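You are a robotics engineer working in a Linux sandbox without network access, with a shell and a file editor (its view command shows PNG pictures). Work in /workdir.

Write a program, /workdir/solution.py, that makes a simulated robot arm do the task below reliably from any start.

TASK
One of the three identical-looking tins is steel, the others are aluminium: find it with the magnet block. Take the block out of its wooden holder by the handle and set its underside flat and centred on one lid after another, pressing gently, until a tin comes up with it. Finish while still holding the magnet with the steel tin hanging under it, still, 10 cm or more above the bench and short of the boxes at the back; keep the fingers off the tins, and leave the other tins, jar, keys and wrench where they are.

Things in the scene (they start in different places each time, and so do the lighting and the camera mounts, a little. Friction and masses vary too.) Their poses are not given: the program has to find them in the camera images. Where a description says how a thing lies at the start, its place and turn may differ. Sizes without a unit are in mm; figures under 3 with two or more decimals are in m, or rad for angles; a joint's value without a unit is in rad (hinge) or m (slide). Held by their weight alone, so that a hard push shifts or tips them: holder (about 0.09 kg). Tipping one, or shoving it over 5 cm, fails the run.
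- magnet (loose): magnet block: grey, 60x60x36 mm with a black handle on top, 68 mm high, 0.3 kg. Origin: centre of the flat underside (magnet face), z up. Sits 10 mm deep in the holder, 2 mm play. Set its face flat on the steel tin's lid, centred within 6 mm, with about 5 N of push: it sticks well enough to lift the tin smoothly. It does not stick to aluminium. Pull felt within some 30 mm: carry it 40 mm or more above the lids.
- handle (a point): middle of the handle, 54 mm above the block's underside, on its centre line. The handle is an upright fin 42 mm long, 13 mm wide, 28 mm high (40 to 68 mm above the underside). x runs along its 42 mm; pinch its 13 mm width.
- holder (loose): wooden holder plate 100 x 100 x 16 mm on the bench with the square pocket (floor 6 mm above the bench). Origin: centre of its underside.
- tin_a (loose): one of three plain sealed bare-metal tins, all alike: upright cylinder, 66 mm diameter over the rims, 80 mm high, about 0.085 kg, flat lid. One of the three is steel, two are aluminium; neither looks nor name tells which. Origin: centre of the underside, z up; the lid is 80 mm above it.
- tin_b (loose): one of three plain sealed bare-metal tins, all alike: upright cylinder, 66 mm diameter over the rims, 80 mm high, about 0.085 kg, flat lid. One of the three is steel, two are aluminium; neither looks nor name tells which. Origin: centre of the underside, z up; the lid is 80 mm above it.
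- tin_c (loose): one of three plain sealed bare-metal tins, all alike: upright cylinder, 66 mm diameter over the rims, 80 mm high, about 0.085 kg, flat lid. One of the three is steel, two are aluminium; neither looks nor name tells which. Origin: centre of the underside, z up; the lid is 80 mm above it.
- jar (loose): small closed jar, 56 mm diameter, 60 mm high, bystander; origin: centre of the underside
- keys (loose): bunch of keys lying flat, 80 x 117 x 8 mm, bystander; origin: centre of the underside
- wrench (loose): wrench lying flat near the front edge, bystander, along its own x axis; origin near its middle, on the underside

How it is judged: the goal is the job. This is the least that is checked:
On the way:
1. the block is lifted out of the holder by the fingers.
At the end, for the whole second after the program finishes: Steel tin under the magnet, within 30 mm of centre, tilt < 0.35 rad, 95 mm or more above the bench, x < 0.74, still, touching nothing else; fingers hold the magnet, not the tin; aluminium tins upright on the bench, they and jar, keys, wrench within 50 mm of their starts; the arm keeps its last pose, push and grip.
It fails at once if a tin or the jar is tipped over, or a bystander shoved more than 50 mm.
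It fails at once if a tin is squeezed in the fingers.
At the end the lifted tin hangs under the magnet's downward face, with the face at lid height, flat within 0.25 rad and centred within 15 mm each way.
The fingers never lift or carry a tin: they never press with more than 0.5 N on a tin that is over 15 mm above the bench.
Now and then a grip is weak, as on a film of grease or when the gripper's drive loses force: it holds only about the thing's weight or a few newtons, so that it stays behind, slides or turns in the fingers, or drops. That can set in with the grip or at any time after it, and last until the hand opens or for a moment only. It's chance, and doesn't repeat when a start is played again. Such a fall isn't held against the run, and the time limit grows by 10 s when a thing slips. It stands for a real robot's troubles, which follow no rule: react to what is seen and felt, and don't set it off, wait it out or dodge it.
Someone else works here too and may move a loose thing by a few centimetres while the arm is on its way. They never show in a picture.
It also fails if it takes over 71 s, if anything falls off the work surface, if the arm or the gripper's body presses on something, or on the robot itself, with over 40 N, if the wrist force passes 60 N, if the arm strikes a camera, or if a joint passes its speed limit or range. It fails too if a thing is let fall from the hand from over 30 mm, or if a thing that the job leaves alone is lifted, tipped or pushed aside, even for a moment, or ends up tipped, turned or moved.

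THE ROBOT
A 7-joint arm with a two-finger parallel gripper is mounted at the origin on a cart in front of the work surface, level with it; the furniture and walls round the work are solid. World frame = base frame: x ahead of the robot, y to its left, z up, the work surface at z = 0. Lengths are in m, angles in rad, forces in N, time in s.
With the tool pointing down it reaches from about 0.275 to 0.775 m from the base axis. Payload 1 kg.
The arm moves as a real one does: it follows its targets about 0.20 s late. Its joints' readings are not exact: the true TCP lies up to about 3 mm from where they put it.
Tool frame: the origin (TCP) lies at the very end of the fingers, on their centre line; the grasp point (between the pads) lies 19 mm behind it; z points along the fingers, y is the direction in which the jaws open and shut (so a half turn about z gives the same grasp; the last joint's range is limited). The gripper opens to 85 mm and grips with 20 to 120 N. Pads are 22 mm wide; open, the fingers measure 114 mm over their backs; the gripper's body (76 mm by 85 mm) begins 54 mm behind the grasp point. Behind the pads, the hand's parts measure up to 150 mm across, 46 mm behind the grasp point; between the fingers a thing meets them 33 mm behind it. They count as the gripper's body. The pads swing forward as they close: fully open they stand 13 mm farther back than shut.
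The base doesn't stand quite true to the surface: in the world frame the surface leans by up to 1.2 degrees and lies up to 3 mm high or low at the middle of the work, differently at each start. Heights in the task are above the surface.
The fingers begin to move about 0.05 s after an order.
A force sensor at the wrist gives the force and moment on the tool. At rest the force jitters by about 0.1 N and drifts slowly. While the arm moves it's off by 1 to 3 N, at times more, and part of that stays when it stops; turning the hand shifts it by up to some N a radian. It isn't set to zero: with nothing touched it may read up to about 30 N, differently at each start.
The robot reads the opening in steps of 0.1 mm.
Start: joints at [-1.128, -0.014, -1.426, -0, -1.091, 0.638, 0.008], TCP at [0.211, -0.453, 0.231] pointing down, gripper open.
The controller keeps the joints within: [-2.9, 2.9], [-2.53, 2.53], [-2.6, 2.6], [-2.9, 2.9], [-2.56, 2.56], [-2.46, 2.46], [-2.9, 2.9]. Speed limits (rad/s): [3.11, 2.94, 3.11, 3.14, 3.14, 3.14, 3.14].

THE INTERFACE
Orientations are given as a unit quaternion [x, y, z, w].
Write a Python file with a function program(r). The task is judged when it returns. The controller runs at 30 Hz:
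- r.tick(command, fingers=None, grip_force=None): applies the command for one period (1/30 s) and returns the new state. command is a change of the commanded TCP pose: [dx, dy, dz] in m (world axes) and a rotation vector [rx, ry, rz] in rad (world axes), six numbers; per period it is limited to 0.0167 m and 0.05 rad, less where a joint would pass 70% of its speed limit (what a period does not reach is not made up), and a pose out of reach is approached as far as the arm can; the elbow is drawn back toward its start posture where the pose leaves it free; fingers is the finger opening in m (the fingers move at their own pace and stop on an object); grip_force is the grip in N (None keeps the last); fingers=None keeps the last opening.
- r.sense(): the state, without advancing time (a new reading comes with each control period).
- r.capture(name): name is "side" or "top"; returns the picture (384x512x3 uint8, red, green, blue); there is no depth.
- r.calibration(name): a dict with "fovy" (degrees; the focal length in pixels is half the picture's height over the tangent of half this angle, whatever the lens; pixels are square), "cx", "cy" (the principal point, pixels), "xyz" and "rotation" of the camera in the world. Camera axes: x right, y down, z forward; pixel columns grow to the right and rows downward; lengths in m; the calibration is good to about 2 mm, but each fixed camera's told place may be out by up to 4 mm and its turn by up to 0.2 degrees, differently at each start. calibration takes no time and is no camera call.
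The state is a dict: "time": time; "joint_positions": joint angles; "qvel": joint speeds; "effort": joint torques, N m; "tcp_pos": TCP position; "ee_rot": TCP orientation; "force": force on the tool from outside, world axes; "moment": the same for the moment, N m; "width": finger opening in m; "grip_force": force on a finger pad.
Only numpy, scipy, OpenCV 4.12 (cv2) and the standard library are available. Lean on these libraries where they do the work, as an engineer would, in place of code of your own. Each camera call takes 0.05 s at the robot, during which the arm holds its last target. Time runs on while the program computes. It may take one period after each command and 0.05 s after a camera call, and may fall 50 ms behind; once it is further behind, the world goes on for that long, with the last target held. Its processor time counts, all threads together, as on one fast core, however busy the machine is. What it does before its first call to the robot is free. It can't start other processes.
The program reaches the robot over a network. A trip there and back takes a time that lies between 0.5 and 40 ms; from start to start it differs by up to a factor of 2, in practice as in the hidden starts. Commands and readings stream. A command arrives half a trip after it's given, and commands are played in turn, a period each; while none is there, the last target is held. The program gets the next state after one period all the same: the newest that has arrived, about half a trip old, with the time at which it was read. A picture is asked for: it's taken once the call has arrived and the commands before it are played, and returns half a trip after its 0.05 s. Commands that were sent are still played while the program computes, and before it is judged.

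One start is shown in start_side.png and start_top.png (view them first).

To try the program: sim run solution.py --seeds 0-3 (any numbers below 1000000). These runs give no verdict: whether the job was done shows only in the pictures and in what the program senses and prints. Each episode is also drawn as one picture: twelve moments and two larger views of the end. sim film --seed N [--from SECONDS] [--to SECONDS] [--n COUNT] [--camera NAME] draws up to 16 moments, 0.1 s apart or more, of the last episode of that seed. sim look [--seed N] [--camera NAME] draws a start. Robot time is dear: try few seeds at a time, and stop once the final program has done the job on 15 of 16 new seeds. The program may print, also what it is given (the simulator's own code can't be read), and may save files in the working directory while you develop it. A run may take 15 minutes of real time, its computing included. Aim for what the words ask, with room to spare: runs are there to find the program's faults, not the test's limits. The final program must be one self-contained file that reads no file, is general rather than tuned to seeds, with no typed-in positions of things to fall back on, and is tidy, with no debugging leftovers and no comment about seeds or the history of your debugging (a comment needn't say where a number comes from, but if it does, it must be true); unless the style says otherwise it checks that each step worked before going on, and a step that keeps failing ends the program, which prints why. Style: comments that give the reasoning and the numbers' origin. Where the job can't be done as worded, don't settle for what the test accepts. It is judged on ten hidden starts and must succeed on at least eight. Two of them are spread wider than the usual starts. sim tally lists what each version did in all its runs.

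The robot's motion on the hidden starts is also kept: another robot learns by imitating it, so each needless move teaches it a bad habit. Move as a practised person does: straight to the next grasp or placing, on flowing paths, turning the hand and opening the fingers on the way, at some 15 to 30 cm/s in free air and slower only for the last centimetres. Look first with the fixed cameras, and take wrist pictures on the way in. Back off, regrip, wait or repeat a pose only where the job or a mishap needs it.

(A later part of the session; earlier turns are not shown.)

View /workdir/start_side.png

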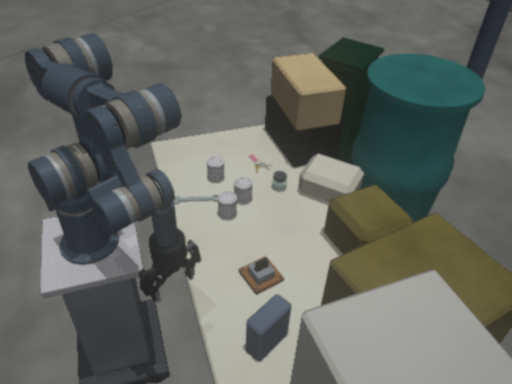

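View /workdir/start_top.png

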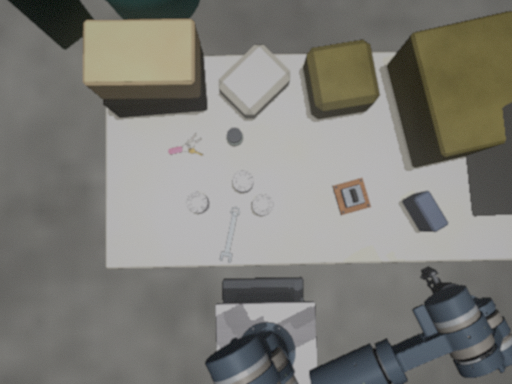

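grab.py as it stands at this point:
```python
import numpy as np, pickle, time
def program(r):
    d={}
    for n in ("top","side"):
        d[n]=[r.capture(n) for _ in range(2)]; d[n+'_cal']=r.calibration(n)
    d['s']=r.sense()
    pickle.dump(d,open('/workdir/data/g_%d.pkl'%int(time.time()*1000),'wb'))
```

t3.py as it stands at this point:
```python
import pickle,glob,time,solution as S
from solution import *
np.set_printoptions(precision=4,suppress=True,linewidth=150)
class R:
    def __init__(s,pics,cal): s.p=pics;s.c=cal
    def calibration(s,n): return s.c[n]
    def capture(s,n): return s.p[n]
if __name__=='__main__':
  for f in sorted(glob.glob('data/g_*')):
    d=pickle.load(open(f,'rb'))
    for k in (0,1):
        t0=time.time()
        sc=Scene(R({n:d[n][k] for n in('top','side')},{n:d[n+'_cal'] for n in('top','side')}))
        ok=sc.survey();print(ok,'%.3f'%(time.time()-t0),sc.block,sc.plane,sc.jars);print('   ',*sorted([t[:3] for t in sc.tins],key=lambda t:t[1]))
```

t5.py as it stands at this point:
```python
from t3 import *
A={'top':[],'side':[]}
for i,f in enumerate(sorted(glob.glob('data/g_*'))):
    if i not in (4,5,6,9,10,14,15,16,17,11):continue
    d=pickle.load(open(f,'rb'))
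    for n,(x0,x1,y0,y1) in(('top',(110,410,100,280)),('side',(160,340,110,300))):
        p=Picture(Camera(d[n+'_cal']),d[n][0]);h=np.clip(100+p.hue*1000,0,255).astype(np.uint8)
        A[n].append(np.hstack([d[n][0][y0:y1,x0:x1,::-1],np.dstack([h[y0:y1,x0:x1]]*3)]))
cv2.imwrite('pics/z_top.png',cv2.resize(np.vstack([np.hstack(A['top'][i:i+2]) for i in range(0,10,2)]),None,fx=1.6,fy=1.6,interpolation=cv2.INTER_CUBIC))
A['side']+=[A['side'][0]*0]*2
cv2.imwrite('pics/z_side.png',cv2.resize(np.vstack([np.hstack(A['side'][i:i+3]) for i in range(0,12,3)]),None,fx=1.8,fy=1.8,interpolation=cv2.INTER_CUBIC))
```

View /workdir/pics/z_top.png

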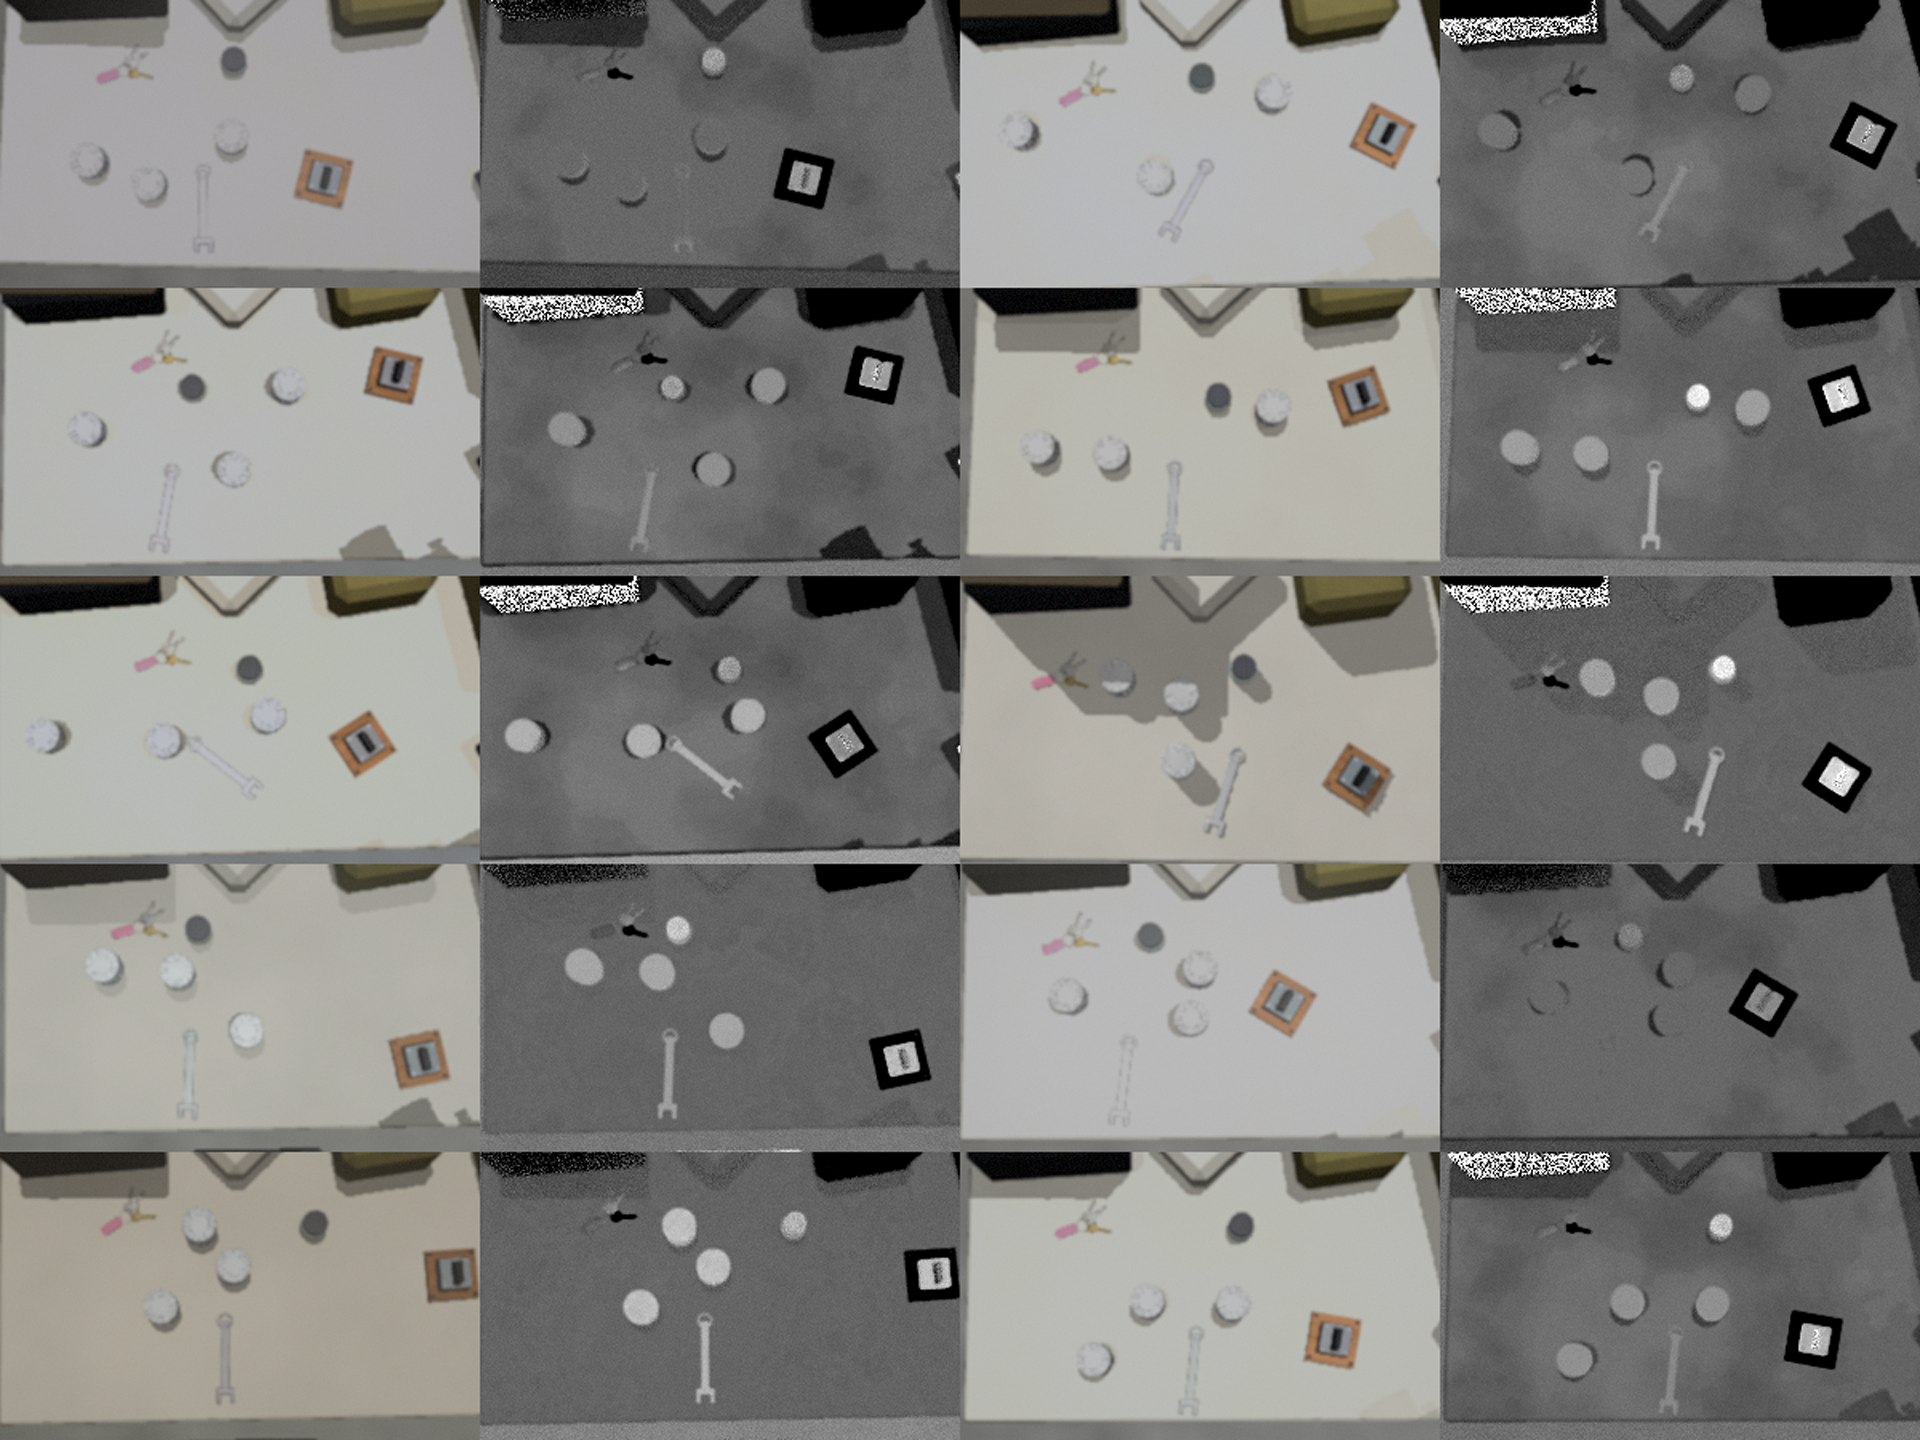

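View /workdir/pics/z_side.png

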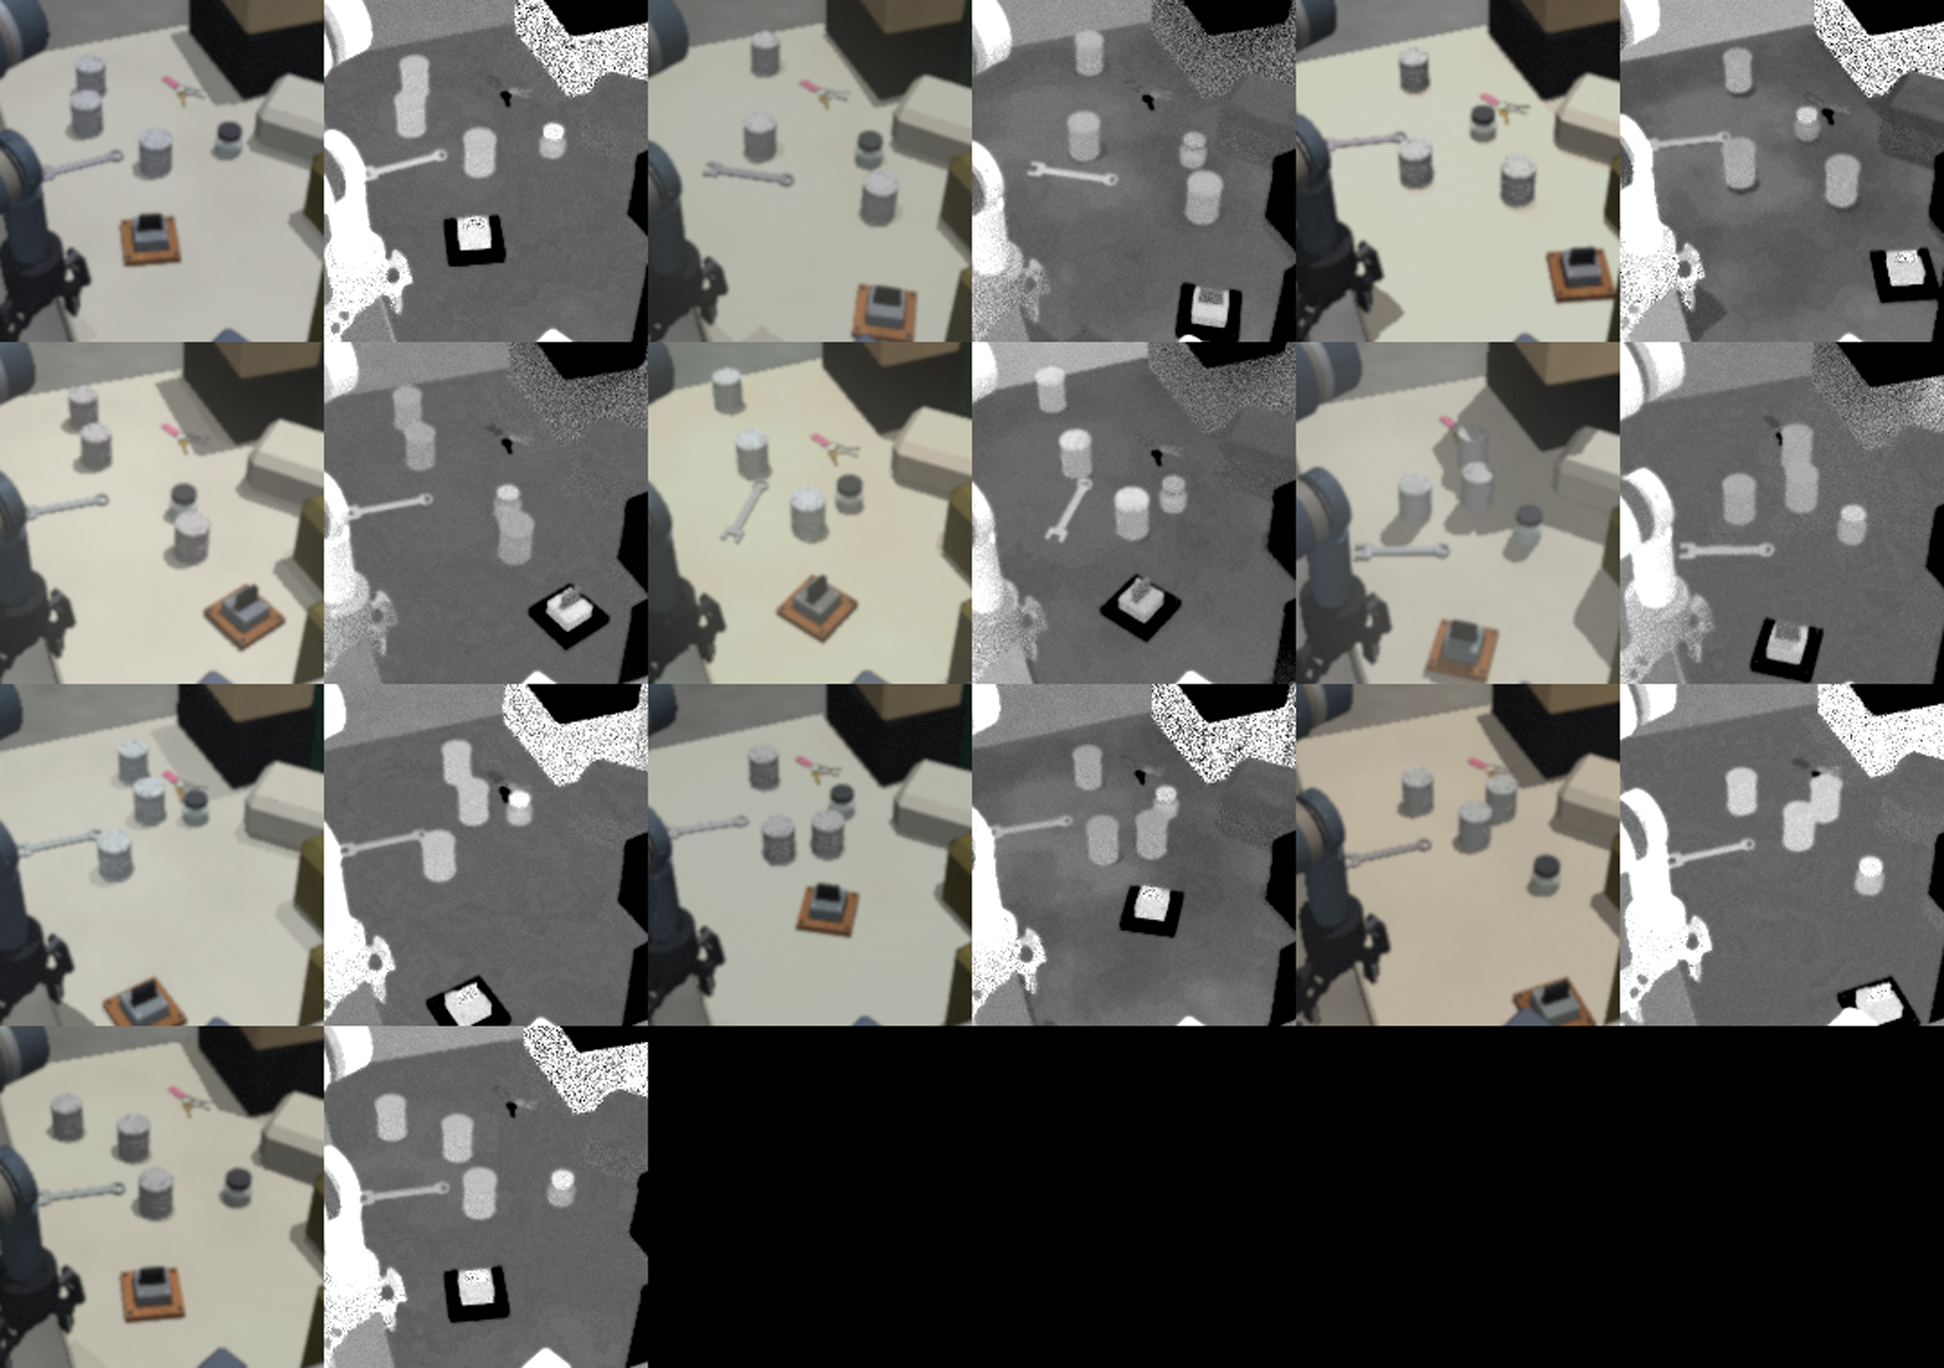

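```bash
cd /workdir; mkdir -p looks; time (for s in $(seq 100 179); do for c in top side; do p=$(sim look --seed $s --camera $c | awk '{print $2}'); mv $p looks/${c}_$s.png; done; done); python3 - <<'E'
import cv2,numpy as np
for n,(x0,x1,y0,y1),w in(('top',(120,420,100,280),8),('side',(160,340,120,310),10)):
    I=[cv2.putText(cv2.imread(f'/workdir/looks/{n}_{s}.png')[y0:y1,x0:x1].copy(),str(s),(2,12),0,.45,(0,0,255)) for s in range(100,180)]
    cv2.imwrite(f'/workdir/pics/z_{n}.png',np.vstack([np.hstack(I[i:i+w]) for i in range(0,80,w)]))
E
```

View /workdir/pics/z_top.png

View /workdir/pics/z_side.png

```text

real	12m26.366s
user	0m11.787s
sys	0m5.066s
```

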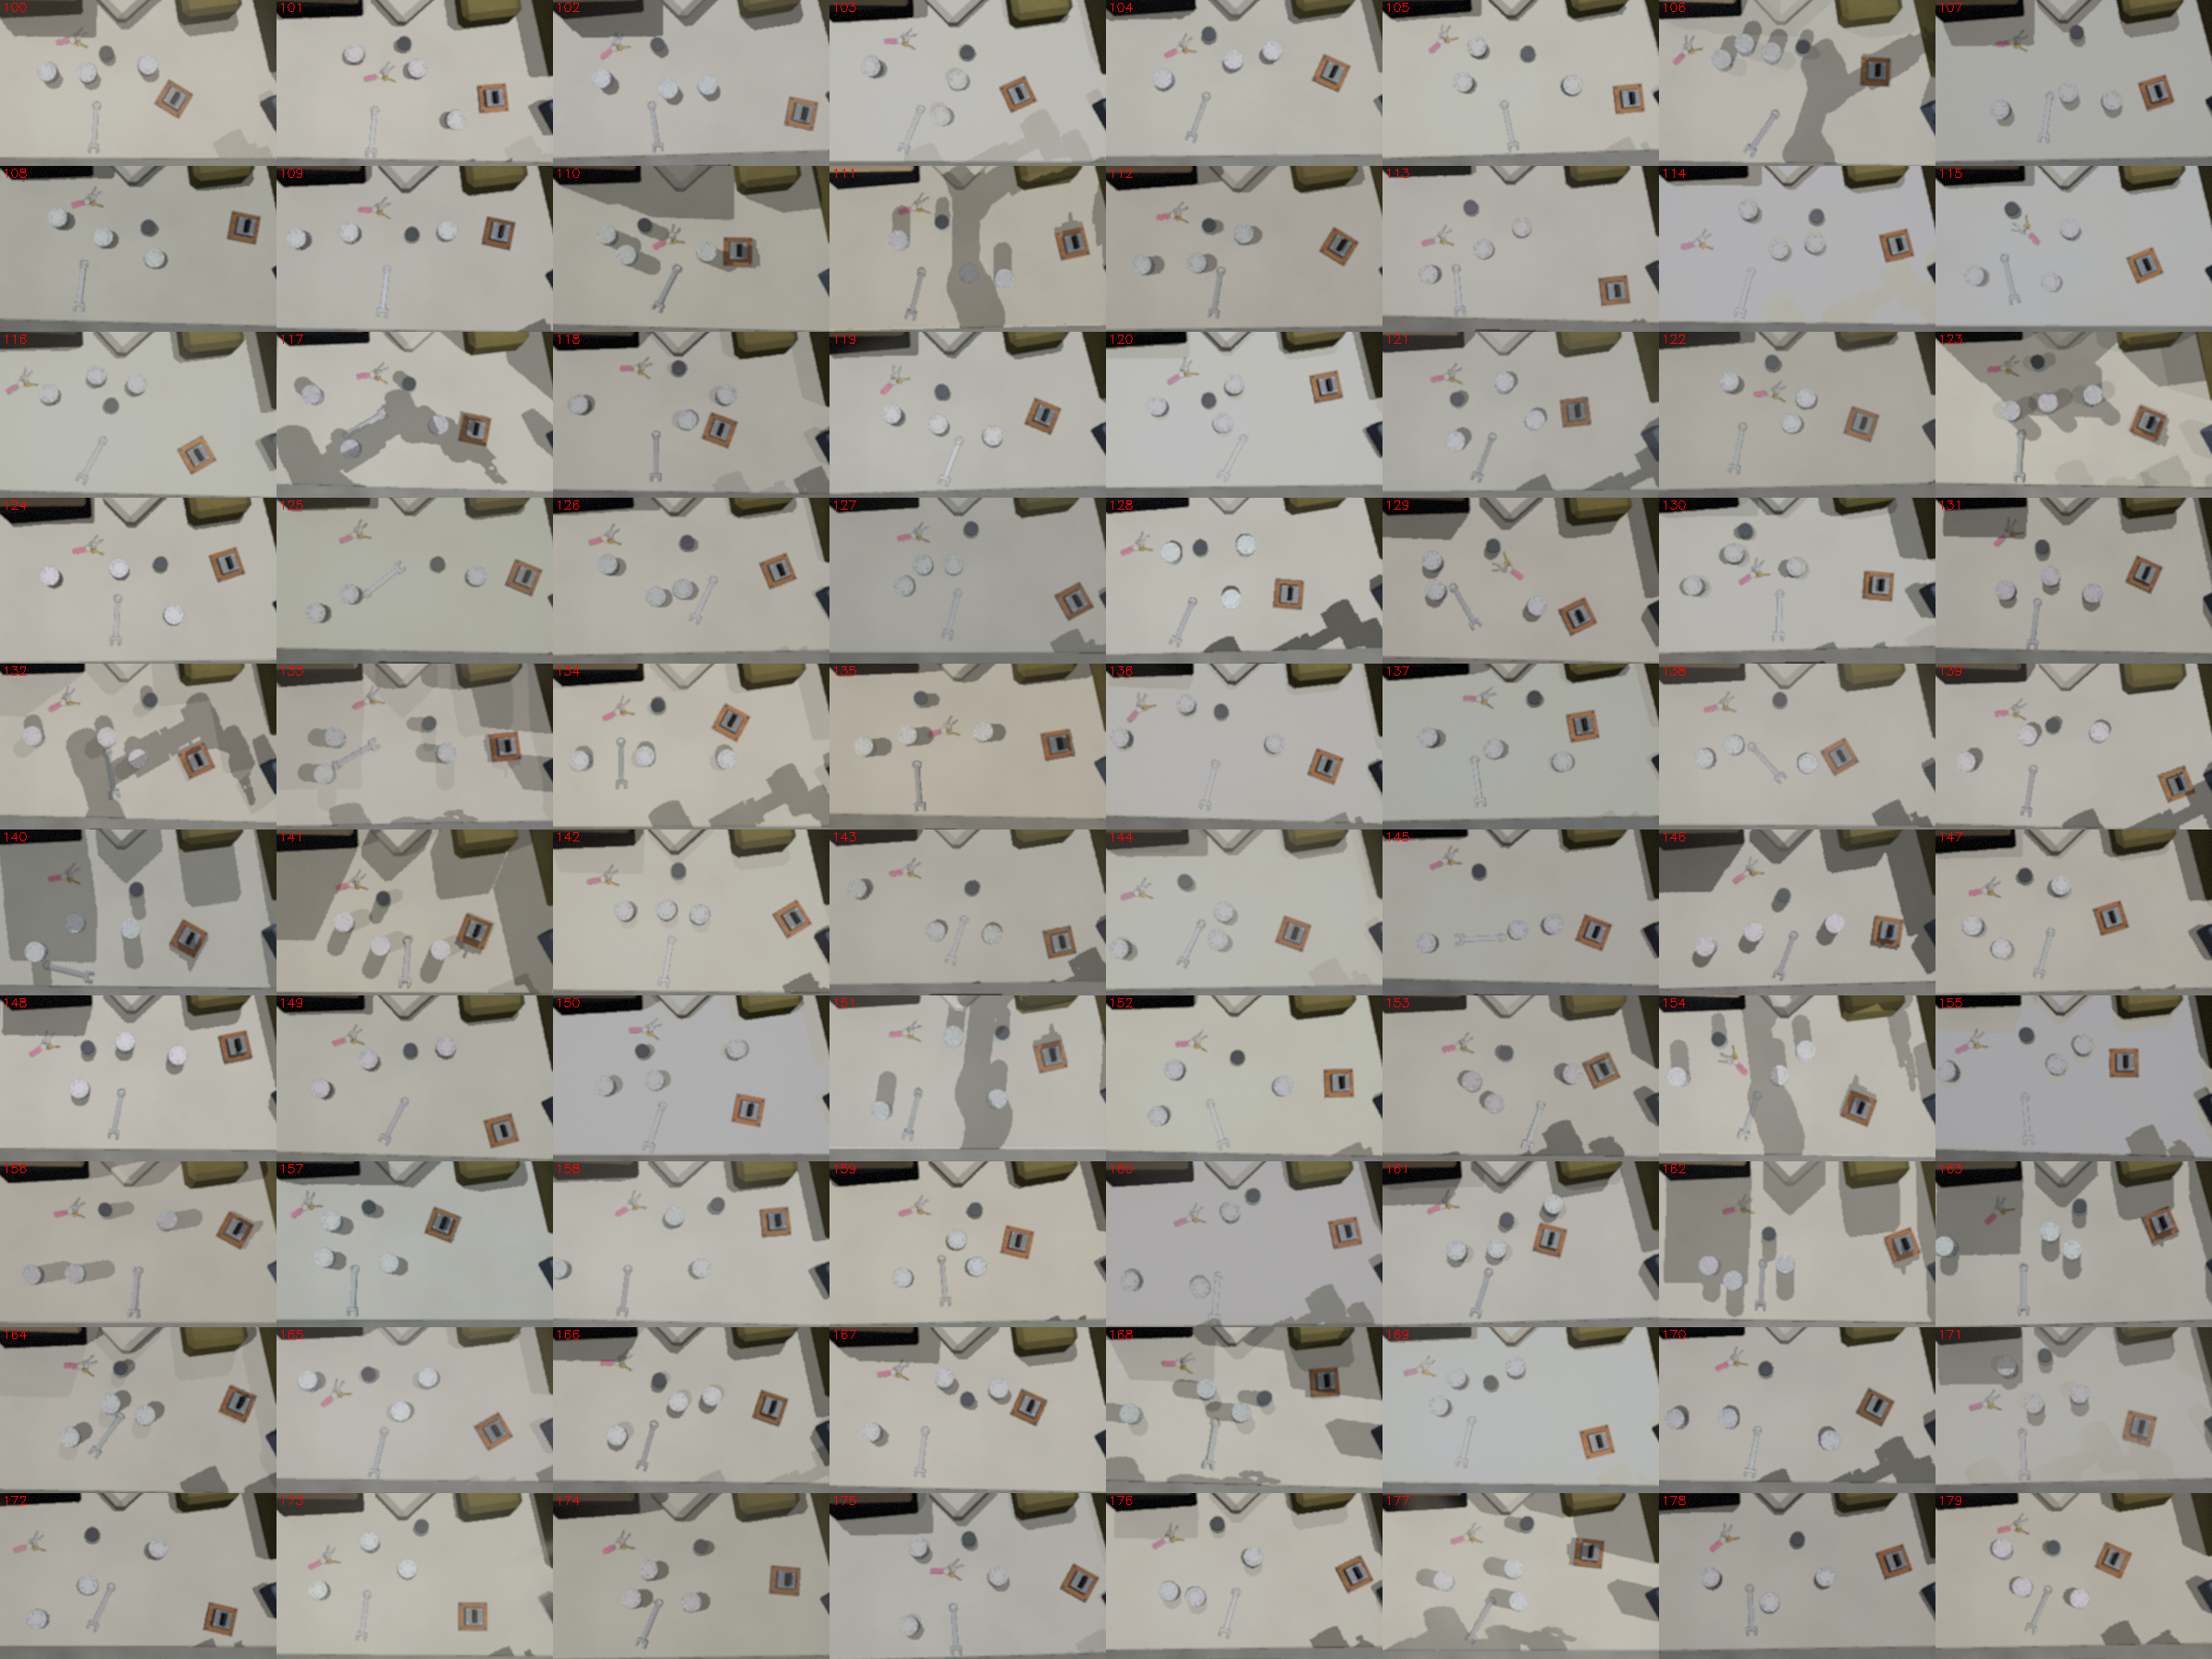

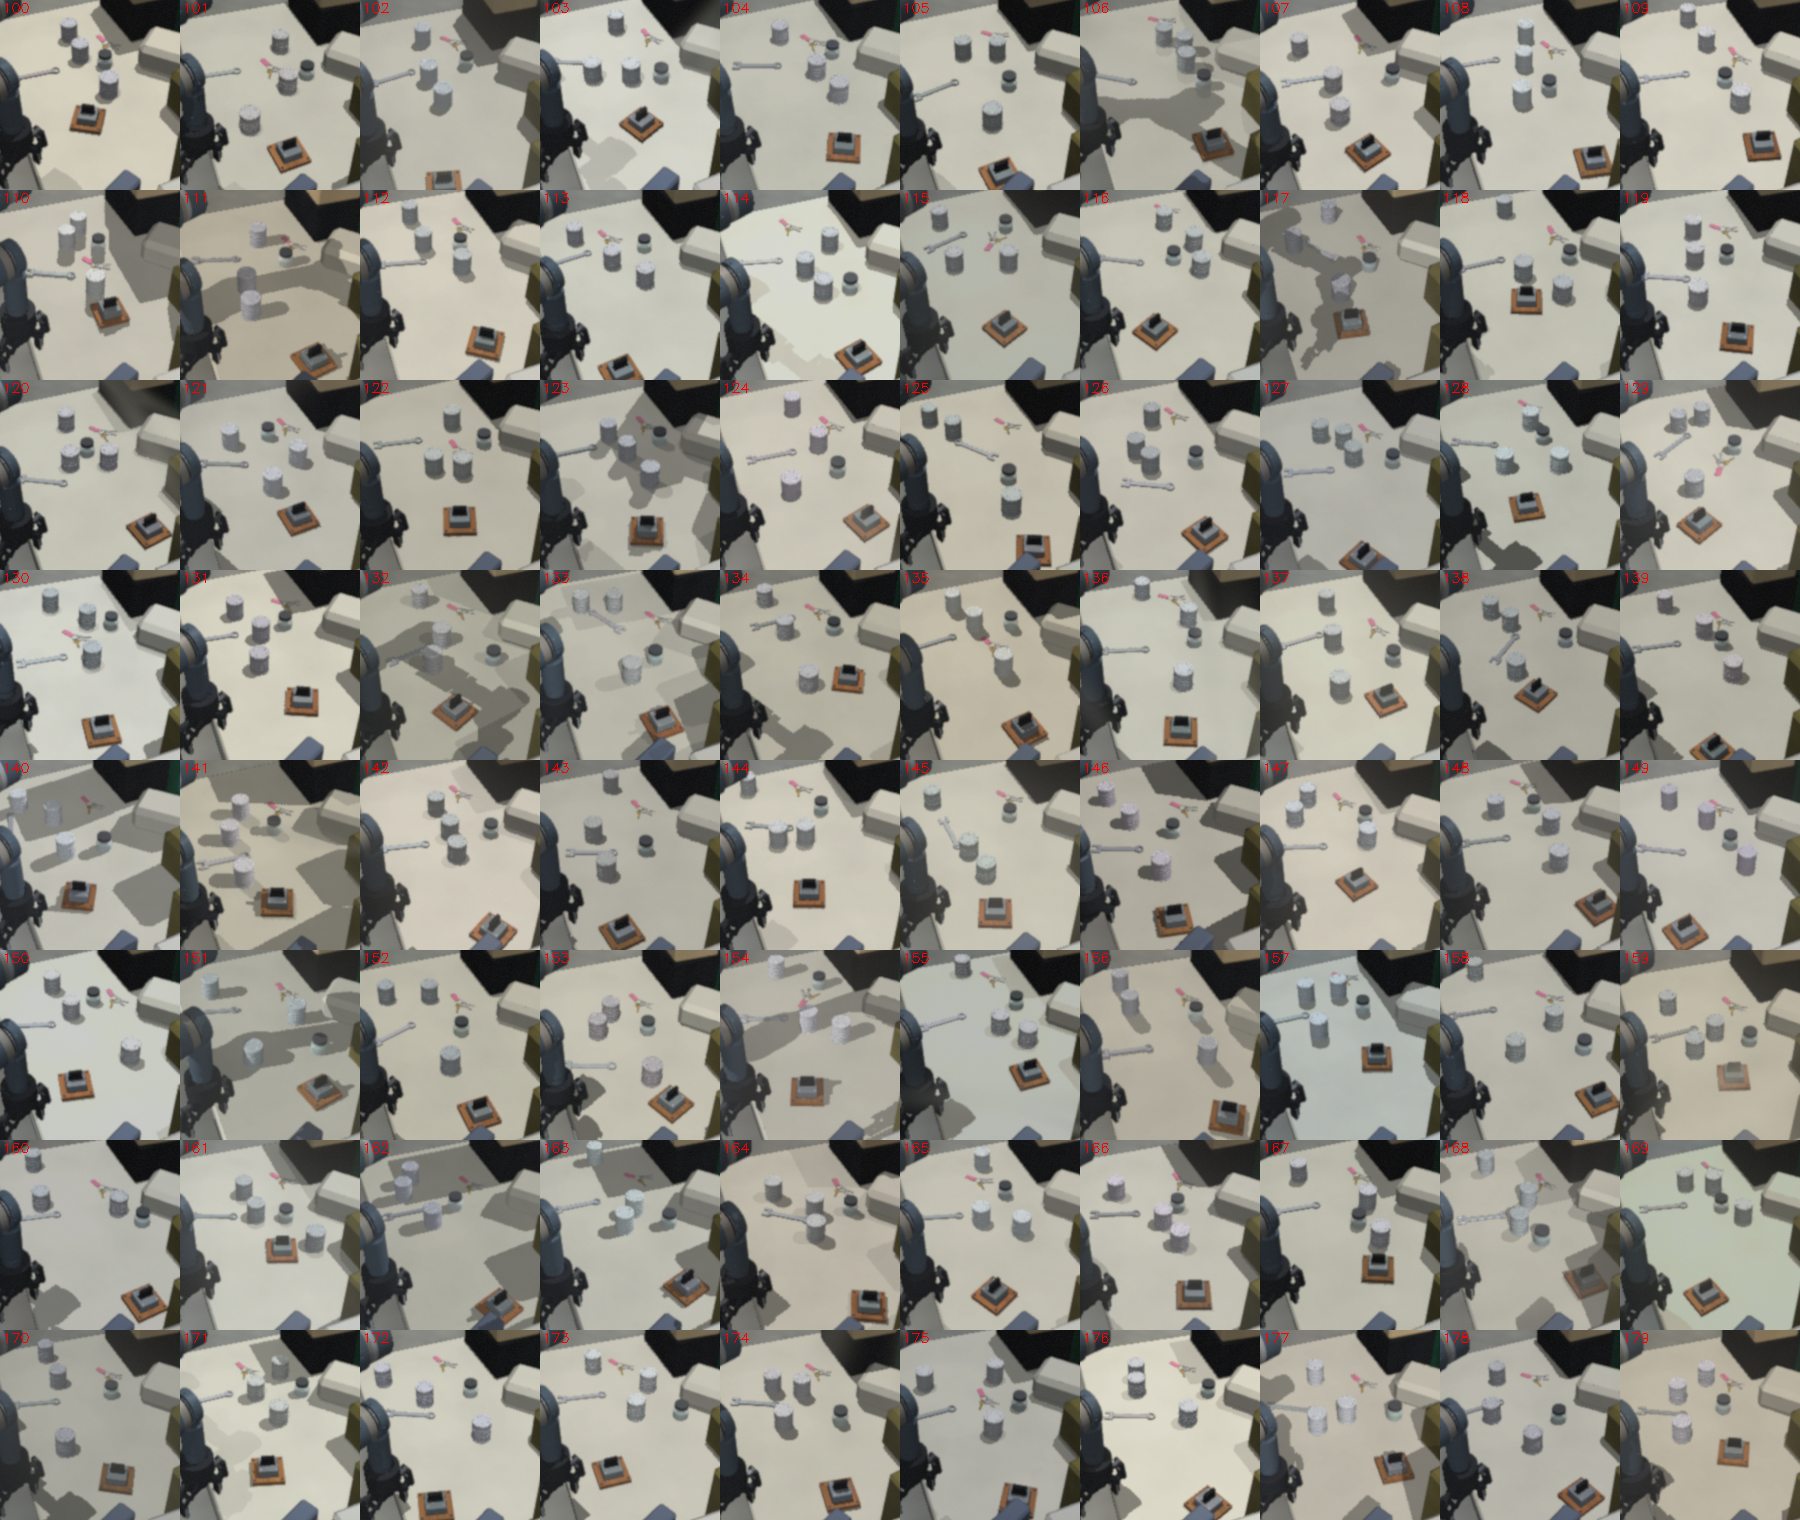

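```bash
cd /workdir; sim run grab.py --seeds 114,130,150,155,160,169,157,175,117,163,103,143 | tail -2; cat > t5.py <<'E'
from t3 import *
fs=sorted(glob.glob('data/g_*'))[20:]
print(len(fs))
A={'top':[],'side':[]}
for i,f in enumerate(fs):
    d=pickle.load(open(f,'rb'))
    for n,(x0,x1,y0,y1) in(('top',(100,340,100,260)),('side',(160,340,110,300))):
        p=Picture(Camera(d[n+'_cal']),d[n][0]);h=np.clip(128+p.hue*1300,0,255).astype(np.uint8)
        g=np.clip(200+(p.light-1)*400,0,255).astype(np.uint8)
        A[n].append(cv2.putText(np.hstack([g[y0:y1,x0:x1],h[y0:y1,x0:x1]]),str(20+i),(2,12),0,.45,255))
cv2.imwrite('pics/z_top.png',cv2.resize(np.vstack([np.hstack(A['top'][i:i+2]) for i in range(0,12,2)]),None,fx=2,fy=2,interpolation=cv2.INTER_CUBIC))
cv2.imwrite('pics/z_side.png',cv2.resize(np.vstack([np.hstack(A['side'][i:i+3]) for i in range(0,12,3)]),None,fx=1.9,fy=1.9,interpolation=cv2.INTER_CUBIC))
E
python3 t5.py
```

View /workdir/pics/z_top.png

View /workdir/pics/z_side.png

```text
  peaks (forces smoothed over 0.04 s; joint_speed as a share of its limit): {'wrist_N': 0.02, 'joint_speed': 0.0}
12 run
12
```

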